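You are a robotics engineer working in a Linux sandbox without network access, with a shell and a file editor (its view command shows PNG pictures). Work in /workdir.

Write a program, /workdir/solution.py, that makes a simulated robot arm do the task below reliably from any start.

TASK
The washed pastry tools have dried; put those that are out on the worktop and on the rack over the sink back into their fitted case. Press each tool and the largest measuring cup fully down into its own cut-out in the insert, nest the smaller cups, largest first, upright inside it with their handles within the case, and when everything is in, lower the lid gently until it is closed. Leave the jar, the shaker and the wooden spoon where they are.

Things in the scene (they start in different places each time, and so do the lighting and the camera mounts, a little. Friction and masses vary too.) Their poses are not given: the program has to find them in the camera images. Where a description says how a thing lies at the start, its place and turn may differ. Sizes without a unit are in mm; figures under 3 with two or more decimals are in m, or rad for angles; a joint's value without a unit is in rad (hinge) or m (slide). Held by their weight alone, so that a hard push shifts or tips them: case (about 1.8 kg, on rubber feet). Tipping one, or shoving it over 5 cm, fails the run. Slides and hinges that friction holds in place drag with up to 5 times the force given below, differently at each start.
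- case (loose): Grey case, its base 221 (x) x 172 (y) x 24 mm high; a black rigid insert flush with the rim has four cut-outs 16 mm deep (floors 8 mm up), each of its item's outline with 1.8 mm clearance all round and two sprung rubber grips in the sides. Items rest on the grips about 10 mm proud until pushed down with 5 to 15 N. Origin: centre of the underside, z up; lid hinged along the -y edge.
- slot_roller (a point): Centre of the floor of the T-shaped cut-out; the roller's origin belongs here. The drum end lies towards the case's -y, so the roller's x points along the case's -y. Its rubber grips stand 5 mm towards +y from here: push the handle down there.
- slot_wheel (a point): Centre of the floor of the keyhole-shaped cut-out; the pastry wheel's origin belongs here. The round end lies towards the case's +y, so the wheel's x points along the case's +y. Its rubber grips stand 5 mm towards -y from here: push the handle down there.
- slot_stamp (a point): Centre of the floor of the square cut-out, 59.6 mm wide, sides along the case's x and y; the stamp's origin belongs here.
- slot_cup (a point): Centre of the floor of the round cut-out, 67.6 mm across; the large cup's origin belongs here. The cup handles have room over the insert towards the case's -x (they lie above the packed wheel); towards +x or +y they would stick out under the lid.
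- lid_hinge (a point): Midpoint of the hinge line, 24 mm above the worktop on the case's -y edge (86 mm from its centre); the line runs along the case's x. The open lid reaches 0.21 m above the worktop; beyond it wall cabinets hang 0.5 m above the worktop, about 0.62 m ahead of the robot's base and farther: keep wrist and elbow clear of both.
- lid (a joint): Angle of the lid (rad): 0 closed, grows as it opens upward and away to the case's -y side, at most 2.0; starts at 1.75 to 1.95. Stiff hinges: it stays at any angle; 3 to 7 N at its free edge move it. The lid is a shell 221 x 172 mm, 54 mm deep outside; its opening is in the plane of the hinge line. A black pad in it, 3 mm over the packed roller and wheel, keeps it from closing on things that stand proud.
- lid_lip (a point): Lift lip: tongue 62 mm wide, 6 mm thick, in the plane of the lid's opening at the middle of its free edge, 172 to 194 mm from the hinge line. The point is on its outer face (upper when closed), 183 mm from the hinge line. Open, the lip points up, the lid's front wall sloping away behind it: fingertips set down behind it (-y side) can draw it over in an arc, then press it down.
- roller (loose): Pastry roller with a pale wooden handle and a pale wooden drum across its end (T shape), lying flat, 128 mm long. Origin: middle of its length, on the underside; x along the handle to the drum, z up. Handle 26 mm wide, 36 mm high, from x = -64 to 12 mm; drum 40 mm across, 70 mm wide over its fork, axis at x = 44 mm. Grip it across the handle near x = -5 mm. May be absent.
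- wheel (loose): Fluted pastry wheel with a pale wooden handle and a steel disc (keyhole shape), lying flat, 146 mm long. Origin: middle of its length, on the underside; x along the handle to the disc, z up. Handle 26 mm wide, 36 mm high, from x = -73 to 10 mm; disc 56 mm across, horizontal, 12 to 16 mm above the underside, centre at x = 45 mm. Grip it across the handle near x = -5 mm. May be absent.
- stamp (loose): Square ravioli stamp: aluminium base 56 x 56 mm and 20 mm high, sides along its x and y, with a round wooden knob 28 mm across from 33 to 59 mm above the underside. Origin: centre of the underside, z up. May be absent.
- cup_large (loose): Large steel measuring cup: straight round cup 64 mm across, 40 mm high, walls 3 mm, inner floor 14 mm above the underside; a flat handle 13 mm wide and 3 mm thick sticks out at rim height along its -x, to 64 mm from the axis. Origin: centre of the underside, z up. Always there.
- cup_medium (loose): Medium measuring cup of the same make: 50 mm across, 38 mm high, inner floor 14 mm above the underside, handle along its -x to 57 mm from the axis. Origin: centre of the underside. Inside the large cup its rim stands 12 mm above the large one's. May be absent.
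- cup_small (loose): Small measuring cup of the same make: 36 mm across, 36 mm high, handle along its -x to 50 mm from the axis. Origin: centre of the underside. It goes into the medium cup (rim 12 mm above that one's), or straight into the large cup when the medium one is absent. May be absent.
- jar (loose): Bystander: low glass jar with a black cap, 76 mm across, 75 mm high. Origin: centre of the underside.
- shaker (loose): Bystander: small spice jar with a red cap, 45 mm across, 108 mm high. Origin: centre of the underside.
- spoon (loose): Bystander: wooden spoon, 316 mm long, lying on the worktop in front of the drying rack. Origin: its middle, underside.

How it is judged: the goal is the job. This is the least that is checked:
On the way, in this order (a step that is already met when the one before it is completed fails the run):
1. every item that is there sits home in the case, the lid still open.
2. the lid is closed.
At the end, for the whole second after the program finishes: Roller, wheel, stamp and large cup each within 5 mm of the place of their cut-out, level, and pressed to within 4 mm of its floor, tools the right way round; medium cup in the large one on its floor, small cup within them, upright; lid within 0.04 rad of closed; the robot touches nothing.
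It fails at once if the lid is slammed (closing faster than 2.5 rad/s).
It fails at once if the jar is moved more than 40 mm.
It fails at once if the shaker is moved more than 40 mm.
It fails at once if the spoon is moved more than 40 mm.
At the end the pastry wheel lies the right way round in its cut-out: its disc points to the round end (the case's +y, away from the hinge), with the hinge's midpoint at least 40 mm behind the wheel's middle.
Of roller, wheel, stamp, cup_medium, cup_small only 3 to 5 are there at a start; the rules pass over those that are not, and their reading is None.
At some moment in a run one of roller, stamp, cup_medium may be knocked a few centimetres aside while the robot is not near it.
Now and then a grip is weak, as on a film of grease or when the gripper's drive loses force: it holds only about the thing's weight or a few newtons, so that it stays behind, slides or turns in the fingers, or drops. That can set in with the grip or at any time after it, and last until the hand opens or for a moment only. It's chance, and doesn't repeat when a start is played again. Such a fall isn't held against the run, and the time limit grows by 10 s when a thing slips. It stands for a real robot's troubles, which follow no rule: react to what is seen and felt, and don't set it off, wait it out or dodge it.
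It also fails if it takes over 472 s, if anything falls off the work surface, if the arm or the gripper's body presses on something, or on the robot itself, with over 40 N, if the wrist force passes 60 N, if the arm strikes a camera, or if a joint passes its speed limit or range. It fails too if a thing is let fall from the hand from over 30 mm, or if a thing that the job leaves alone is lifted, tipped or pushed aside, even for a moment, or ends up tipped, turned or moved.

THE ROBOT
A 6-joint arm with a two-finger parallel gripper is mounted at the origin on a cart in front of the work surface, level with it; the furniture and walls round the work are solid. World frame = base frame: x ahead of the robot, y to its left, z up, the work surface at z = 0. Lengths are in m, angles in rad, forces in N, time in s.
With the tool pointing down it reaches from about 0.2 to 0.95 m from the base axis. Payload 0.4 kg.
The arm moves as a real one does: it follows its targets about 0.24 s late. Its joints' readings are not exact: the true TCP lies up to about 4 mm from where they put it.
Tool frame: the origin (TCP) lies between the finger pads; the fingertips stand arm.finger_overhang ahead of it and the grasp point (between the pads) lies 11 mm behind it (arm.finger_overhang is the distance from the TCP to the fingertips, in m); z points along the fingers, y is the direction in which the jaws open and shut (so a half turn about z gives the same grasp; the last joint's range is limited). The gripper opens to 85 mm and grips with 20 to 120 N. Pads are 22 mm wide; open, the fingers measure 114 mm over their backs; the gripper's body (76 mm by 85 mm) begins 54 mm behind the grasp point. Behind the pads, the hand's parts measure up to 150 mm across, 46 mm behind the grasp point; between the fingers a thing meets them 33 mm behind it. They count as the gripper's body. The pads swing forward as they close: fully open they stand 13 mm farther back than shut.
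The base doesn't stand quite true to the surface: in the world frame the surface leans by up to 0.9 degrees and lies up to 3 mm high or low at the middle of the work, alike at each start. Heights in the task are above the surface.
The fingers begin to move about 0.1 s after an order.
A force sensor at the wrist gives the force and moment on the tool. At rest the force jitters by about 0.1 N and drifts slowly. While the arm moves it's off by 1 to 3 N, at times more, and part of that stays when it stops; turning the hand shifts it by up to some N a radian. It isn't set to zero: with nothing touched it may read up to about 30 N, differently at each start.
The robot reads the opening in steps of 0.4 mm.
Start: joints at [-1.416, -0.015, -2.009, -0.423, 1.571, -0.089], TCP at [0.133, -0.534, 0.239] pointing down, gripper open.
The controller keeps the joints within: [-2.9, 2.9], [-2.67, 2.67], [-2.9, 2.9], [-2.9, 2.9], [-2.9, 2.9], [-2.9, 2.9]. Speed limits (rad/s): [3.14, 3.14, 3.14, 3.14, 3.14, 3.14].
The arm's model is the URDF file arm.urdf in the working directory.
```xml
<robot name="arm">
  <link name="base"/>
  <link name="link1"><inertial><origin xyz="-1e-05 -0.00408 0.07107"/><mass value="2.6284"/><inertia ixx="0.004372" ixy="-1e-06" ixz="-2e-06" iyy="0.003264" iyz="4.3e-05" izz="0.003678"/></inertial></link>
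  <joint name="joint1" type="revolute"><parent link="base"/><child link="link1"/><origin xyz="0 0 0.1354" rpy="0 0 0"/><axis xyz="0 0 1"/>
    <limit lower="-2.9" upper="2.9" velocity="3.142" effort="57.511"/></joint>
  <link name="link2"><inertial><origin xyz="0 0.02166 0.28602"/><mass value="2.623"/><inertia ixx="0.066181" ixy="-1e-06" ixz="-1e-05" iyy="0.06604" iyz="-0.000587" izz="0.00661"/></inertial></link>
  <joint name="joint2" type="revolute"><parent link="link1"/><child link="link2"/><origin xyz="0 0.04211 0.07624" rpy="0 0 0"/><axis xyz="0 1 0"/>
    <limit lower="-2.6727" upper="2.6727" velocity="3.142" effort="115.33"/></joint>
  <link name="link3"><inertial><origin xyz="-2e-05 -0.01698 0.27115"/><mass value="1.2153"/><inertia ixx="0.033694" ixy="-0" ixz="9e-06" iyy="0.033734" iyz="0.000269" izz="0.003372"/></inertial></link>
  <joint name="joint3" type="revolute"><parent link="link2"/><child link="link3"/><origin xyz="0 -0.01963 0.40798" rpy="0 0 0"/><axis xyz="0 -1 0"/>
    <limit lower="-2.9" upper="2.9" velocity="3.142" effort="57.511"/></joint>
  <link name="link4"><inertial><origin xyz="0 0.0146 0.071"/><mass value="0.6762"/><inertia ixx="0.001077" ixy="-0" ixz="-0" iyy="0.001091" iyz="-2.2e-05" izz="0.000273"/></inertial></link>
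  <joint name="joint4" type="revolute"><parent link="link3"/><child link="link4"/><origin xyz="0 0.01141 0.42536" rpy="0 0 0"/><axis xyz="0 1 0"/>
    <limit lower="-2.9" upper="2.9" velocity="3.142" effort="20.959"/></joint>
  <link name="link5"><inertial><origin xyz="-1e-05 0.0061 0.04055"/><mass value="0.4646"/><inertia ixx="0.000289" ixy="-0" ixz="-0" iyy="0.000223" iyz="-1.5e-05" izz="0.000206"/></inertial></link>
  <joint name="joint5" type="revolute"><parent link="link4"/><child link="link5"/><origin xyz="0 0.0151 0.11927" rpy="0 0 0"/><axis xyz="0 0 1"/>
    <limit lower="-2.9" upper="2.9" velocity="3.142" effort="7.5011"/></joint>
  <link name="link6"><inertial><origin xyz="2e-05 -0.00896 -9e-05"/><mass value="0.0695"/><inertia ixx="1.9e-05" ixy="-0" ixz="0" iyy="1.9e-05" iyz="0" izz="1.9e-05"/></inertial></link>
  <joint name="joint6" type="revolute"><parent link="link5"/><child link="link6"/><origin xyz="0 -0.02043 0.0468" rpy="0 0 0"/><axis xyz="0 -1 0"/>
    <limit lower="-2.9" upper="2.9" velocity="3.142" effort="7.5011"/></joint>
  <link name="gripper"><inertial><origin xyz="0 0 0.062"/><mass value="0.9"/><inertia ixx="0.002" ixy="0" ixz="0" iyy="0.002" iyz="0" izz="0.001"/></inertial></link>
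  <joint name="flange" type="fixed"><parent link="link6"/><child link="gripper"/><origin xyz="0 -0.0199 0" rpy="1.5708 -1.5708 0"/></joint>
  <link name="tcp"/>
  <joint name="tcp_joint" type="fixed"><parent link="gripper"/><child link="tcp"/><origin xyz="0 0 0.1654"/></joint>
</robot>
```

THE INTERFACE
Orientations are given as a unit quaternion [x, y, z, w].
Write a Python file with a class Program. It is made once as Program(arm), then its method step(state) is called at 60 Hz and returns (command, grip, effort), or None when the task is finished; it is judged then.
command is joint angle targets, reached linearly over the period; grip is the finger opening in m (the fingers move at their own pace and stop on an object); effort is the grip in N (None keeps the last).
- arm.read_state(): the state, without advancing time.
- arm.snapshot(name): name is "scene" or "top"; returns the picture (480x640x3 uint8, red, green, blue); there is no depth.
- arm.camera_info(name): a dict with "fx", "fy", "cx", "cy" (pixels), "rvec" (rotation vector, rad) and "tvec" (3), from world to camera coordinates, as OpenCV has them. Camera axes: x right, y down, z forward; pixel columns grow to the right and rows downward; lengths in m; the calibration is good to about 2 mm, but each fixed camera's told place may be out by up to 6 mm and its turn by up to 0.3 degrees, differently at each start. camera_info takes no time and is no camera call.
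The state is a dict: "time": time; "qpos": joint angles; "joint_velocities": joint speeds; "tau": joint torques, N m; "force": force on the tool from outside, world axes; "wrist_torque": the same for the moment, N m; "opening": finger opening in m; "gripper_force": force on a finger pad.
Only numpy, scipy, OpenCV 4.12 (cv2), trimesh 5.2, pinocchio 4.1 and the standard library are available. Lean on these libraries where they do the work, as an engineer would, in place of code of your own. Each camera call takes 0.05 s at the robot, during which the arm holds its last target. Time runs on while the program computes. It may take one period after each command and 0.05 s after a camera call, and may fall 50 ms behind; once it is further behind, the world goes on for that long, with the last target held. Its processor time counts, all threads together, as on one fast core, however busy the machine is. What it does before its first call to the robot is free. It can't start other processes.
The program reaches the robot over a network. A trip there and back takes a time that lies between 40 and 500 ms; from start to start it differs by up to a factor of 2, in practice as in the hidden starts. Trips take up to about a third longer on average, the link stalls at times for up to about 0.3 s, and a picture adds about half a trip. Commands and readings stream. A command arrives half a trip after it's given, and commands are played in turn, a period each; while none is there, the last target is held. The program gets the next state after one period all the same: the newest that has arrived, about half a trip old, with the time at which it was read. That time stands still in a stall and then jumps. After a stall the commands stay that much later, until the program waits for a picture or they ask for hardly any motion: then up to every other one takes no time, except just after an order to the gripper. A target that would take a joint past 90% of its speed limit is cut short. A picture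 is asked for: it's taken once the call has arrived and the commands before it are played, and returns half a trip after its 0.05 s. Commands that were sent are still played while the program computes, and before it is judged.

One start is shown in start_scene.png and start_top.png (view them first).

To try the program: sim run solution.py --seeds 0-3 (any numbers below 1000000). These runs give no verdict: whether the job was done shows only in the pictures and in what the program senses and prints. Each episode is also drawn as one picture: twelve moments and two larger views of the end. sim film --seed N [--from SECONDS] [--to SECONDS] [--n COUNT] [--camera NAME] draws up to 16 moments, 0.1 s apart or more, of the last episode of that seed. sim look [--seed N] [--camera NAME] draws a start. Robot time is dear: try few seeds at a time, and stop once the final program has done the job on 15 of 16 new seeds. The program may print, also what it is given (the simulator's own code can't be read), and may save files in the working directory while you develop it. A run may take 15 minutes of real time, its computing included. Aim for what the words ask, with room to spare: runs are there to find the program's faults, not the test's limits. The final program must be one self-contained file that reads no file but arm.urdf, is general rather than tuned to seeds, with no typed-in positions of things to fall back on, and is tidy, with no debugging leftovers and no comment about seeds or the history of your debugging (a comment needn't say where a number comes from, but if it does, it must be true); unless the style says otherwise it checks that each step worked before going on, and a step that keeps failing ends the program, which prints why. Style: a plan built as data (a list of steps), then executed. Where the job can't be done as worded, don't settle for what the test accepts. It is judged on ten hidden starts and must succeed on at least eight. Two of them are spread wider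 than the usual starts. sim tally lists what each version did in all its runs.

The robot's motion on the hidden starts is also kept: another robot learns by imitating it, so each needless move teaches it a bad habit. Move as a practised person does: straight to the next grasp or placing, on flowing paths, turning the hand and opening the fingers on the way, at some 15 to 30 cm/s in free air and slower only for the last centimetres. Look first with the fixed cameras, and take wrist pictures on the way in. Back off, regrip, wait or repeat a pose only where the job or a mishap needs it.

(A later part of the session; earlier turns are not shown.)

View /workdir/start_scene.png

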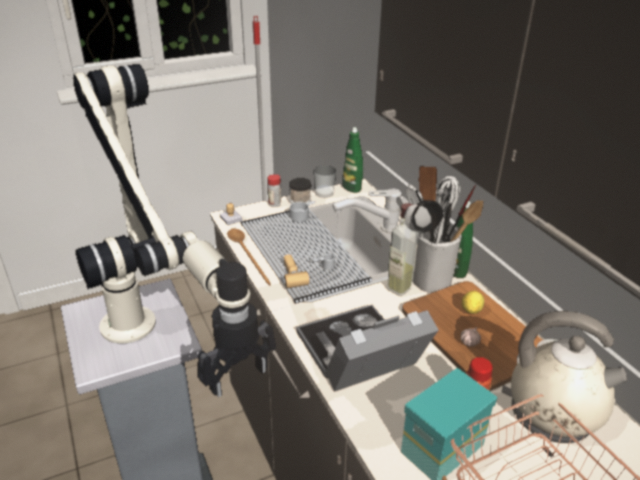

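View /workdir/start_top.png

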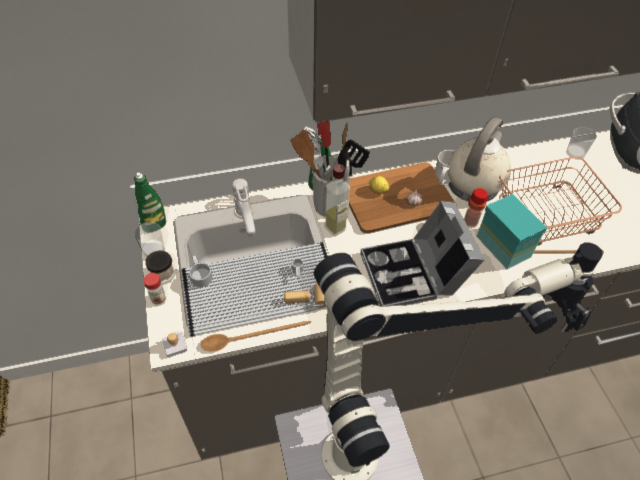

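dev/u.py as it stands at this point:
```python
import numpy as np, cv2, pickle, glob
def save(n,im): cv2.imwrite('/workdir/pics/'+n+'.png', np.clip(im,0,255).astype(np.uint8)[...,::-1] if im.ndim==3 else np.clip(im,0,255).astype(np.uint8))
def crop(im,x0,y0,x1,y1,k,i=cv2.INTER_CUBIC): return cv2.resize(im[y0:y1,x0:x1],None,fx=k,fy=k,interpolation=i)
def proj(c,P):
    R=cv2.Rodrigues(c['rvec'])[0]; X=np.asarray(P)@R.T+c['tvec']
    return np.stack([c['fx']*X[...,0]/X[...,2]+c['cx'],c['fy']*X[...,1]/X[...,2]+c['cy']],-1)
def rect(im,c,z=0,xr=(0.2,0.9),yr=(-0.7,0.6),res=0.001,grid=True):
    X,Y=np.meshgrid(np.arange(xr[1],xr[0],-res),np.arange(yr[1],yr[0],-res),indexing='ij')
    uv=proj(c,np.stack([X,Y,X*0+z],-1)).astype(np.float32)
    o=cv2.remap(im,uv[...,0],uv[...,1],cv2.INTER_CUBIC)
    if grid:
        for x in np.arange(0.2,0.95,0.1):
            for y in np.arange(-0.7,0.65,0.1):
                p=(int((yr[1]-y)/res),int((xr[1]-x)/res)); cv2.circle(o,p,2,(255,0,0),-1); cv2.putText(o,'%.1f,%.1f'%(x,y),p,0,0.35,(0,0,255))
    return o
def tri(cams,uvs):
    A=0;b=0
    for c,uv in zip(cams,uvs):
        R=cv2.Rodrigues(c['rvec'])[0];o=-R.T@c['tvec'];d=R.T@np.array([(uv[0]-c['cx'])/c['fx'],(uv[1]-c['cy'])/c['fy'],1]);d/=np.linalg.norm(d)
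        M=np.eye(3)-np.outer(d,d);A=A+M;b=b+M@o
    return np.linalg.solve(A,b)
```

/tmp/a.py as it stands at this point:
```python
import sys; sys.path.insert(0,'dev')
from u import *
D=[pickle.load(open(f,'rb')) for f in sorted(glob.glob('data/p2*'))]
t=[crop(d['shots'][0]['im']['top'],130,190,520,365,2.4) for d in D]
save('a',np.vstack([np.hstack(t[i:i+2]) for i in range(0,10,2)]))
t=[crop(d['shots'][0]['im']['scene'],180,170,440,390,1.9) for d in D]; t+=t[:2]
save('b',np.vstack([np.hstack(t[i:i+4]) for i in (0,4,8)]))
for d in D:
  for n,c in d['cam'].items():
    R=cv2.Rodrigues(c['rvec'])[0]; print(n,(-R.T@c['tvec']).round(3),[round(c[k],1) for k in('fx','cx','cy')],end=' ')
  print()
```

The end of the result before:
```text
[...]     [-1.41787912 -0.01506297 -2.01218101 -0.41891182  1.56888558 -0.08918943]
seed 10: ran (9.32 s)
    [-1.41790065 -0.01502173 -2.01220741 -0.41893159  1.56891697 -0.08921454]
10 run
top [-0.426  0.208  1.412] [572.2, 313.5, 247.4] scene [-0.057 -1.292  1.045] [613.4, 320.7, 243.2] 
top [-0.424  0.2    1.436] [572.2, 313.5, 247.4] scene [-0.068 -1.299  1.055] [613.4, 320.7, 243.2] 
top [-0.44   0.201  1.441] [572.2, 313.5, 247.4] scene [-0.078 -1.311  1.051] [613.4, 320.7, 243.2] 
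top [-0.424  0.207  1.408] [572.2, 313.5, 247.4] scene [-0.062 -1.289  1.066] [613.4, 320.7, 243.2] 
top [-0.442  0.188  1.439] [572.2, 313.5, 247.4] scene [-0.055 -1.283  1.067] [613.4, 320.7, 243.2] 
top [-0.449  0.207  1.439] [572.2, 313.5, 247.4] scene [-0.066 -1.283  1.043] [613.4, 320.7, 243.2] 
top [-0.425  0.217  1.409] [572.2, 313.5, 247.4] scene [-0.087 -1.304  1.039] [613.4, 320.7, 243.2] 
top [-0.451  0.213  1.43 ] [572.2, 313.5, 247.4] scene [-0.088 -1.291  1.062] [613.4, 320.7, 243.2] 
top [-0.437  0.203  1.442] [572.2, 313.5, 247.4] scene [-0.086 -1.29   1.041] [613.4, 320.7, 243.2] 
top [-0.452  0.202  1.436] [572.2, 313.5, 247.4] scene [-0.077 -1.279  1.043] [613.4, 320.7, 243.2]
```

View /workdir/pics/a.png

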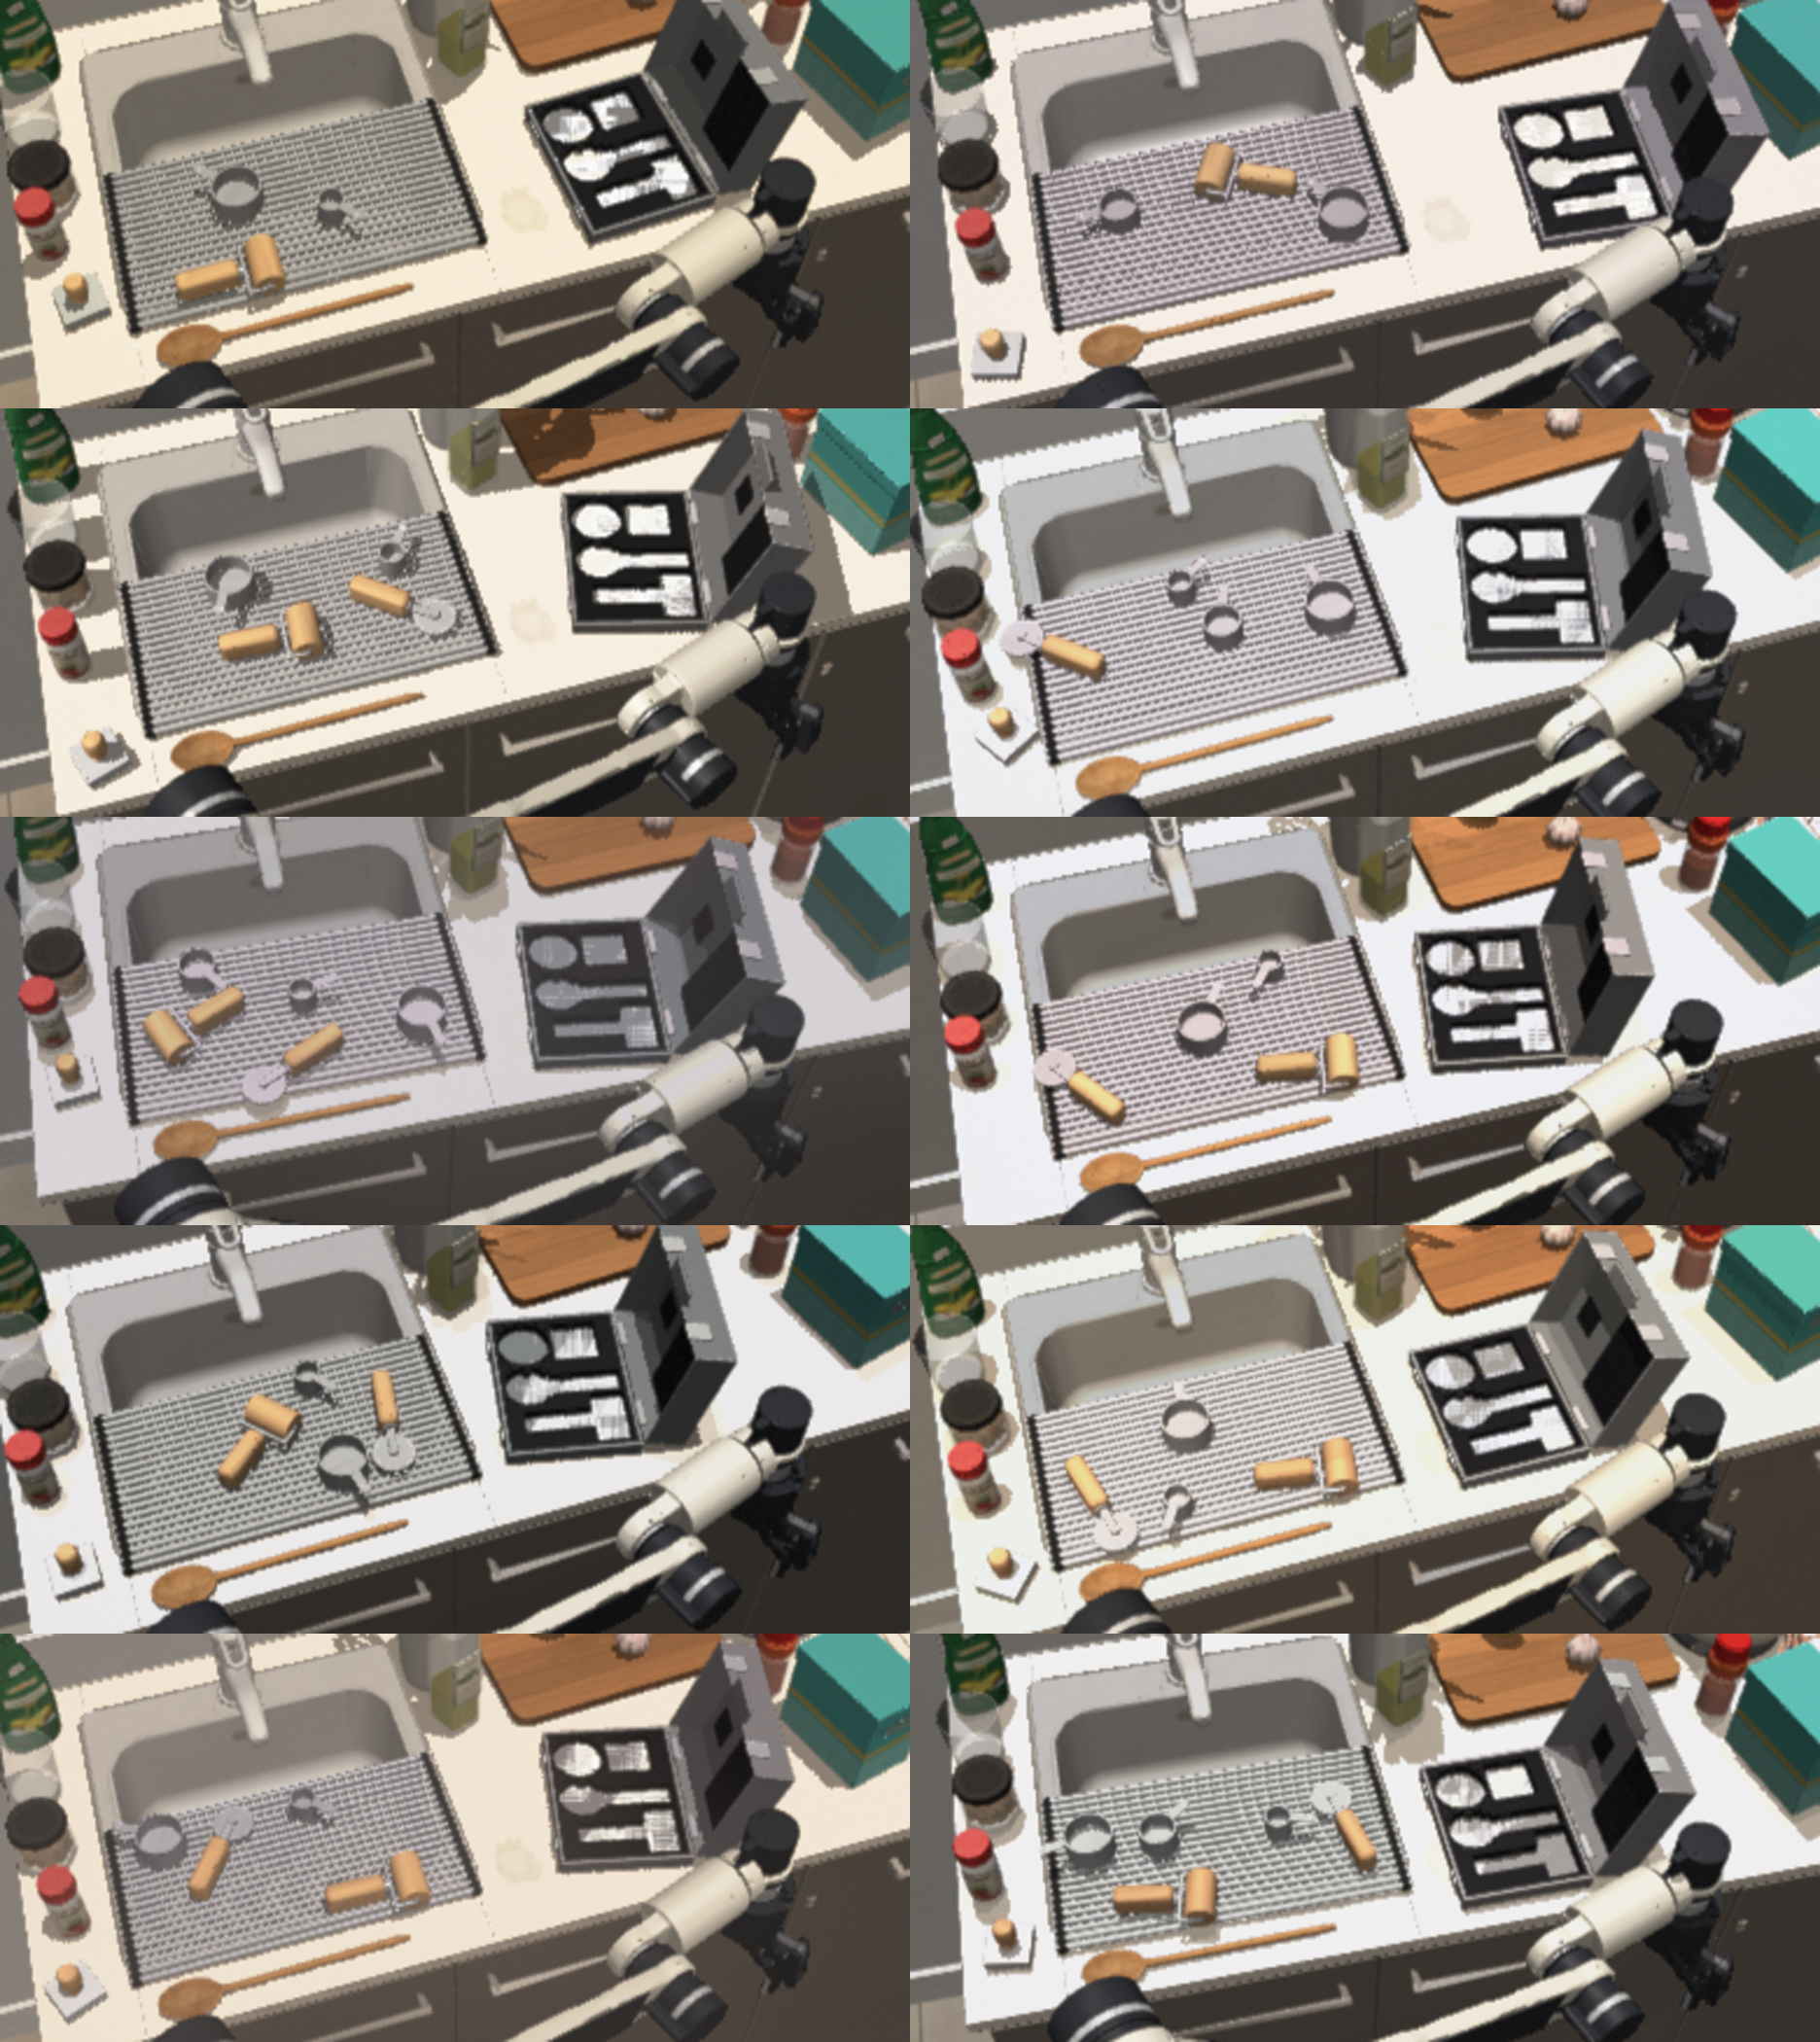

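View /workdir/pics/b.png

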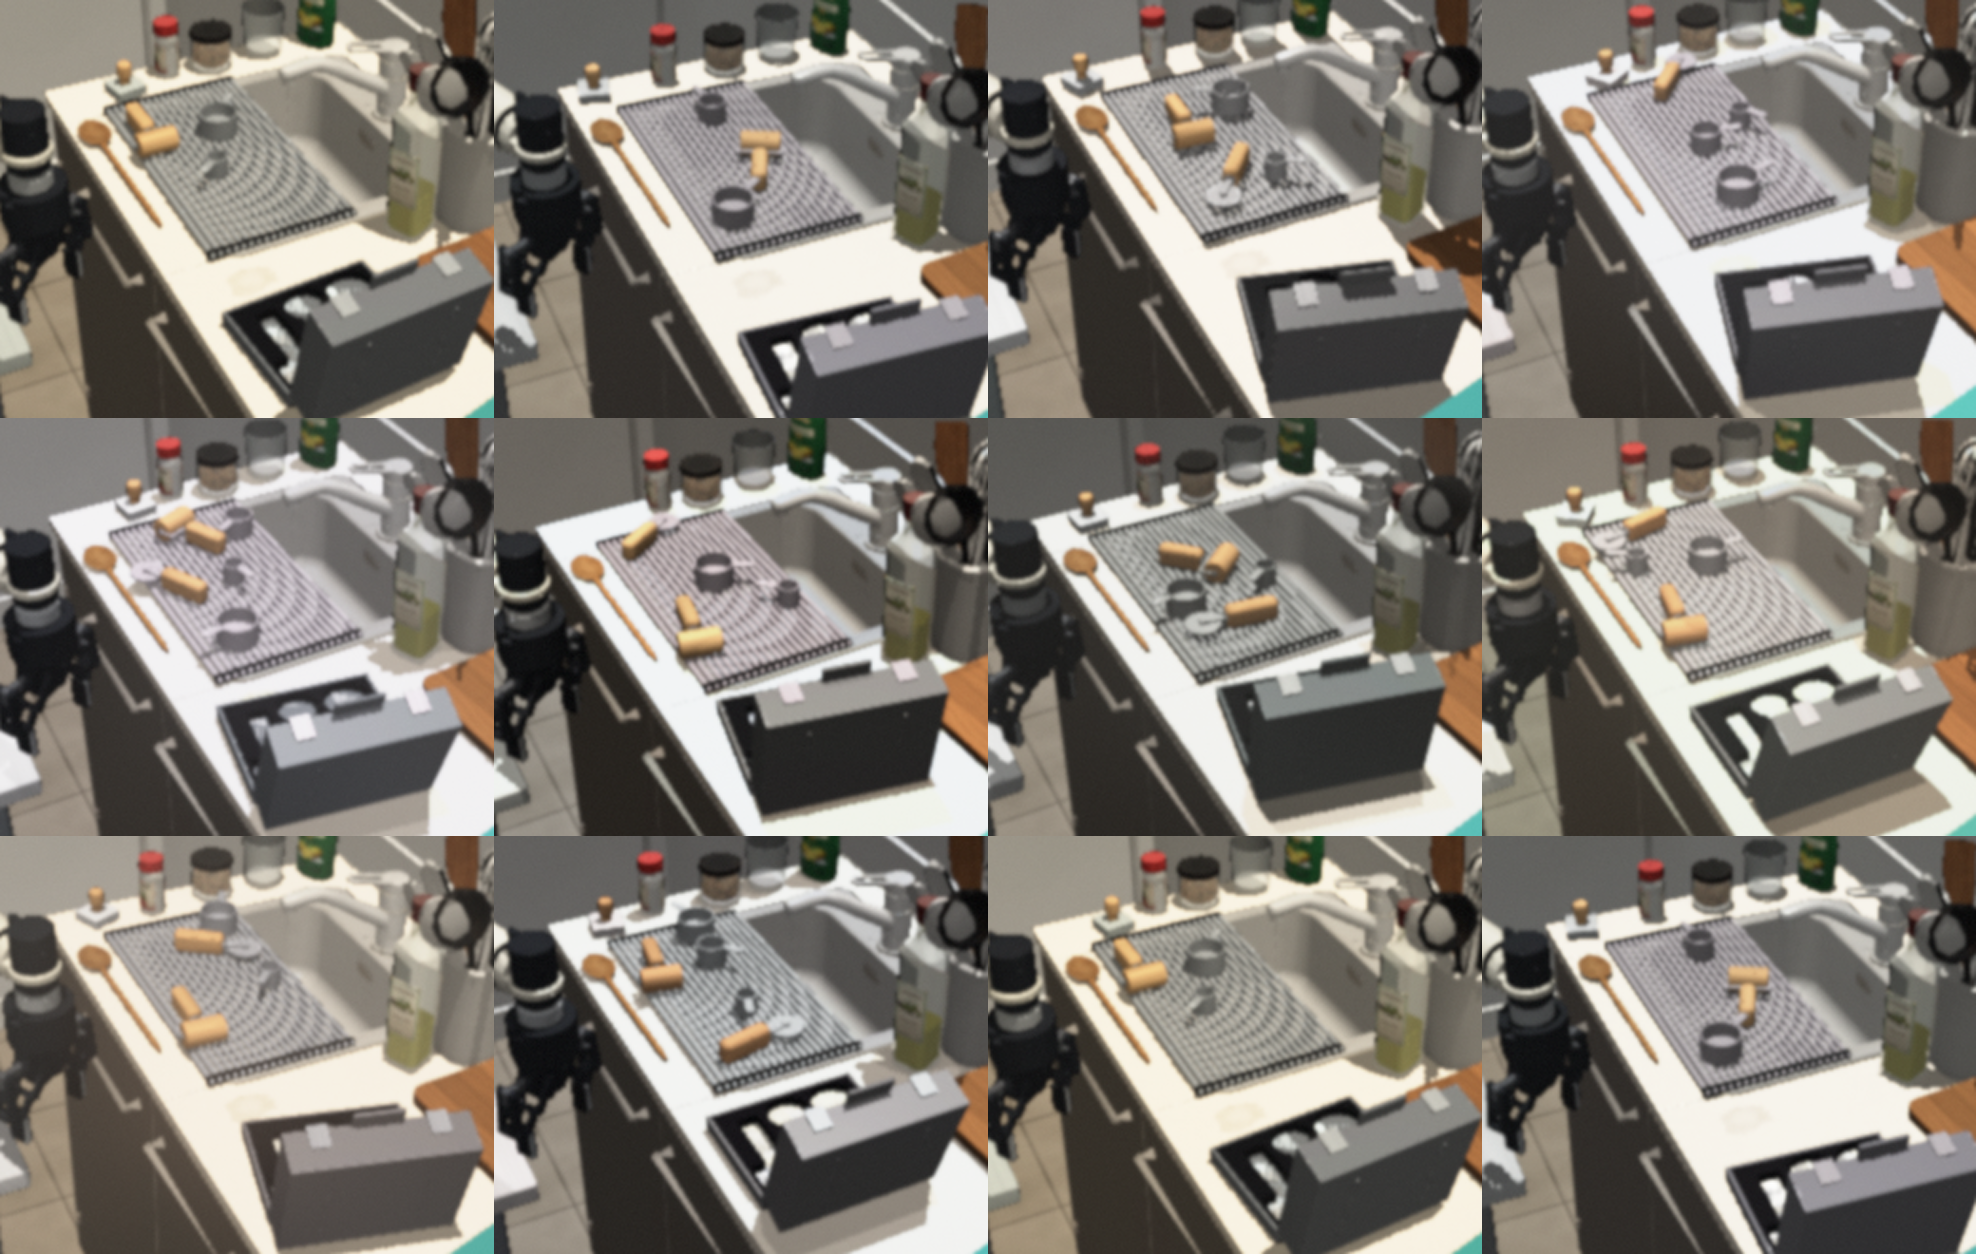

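```bash
cd /workdir; cat > /tmp/a.py <<'E'
import sys; sys.path.insert(0,'dev')
from u import *
D=[pickle.load(open(f,'rb')) for f in sorted(glob.glob('data/p2*'))]
g=lambda im:(255*(im/255.)**0.6)
def c(s,k,n,x,y,w,z): return crop(D[s-1]['shots'][k]['im'][n],x-w,y-w,x+w,y+w,z/(2*w))
save('a',g(np.vstack([np.hstack([c(3,1,'top',425,255,60,900),c(2,1,'top',445,255,60,900)]),np.hstack([c(5,1,'top',410,255,60,900),c(8,1,'scene',370,335,70,900)])])))
save('b',np.vstack([np.hstack([c(3,0,'top',250,290,30,480),c(3,0,'top',305,277,30,480),c(3,0,'top',175,340,20,480),c(1,0,'top',165,320,20,480)]),
np.hstack([c(2,0,'top',280,265,30,480),c(4,0,'top',195,295,30,480),c(2,0,'scene',233,213,20,480),c(4,0,'top',315,275,20,480)]),
np.hstack([c(7,0,'scene',293,245,30,480),c(7,0,'scene',310,273,30,480),c(5,0,'top',315,280,20,480),c(4,0,'top',260,275,25,480)])]))
E
python3 /tmp/a.py
```

View /workdir/pics/a.png

View /workdir/pics/b.png

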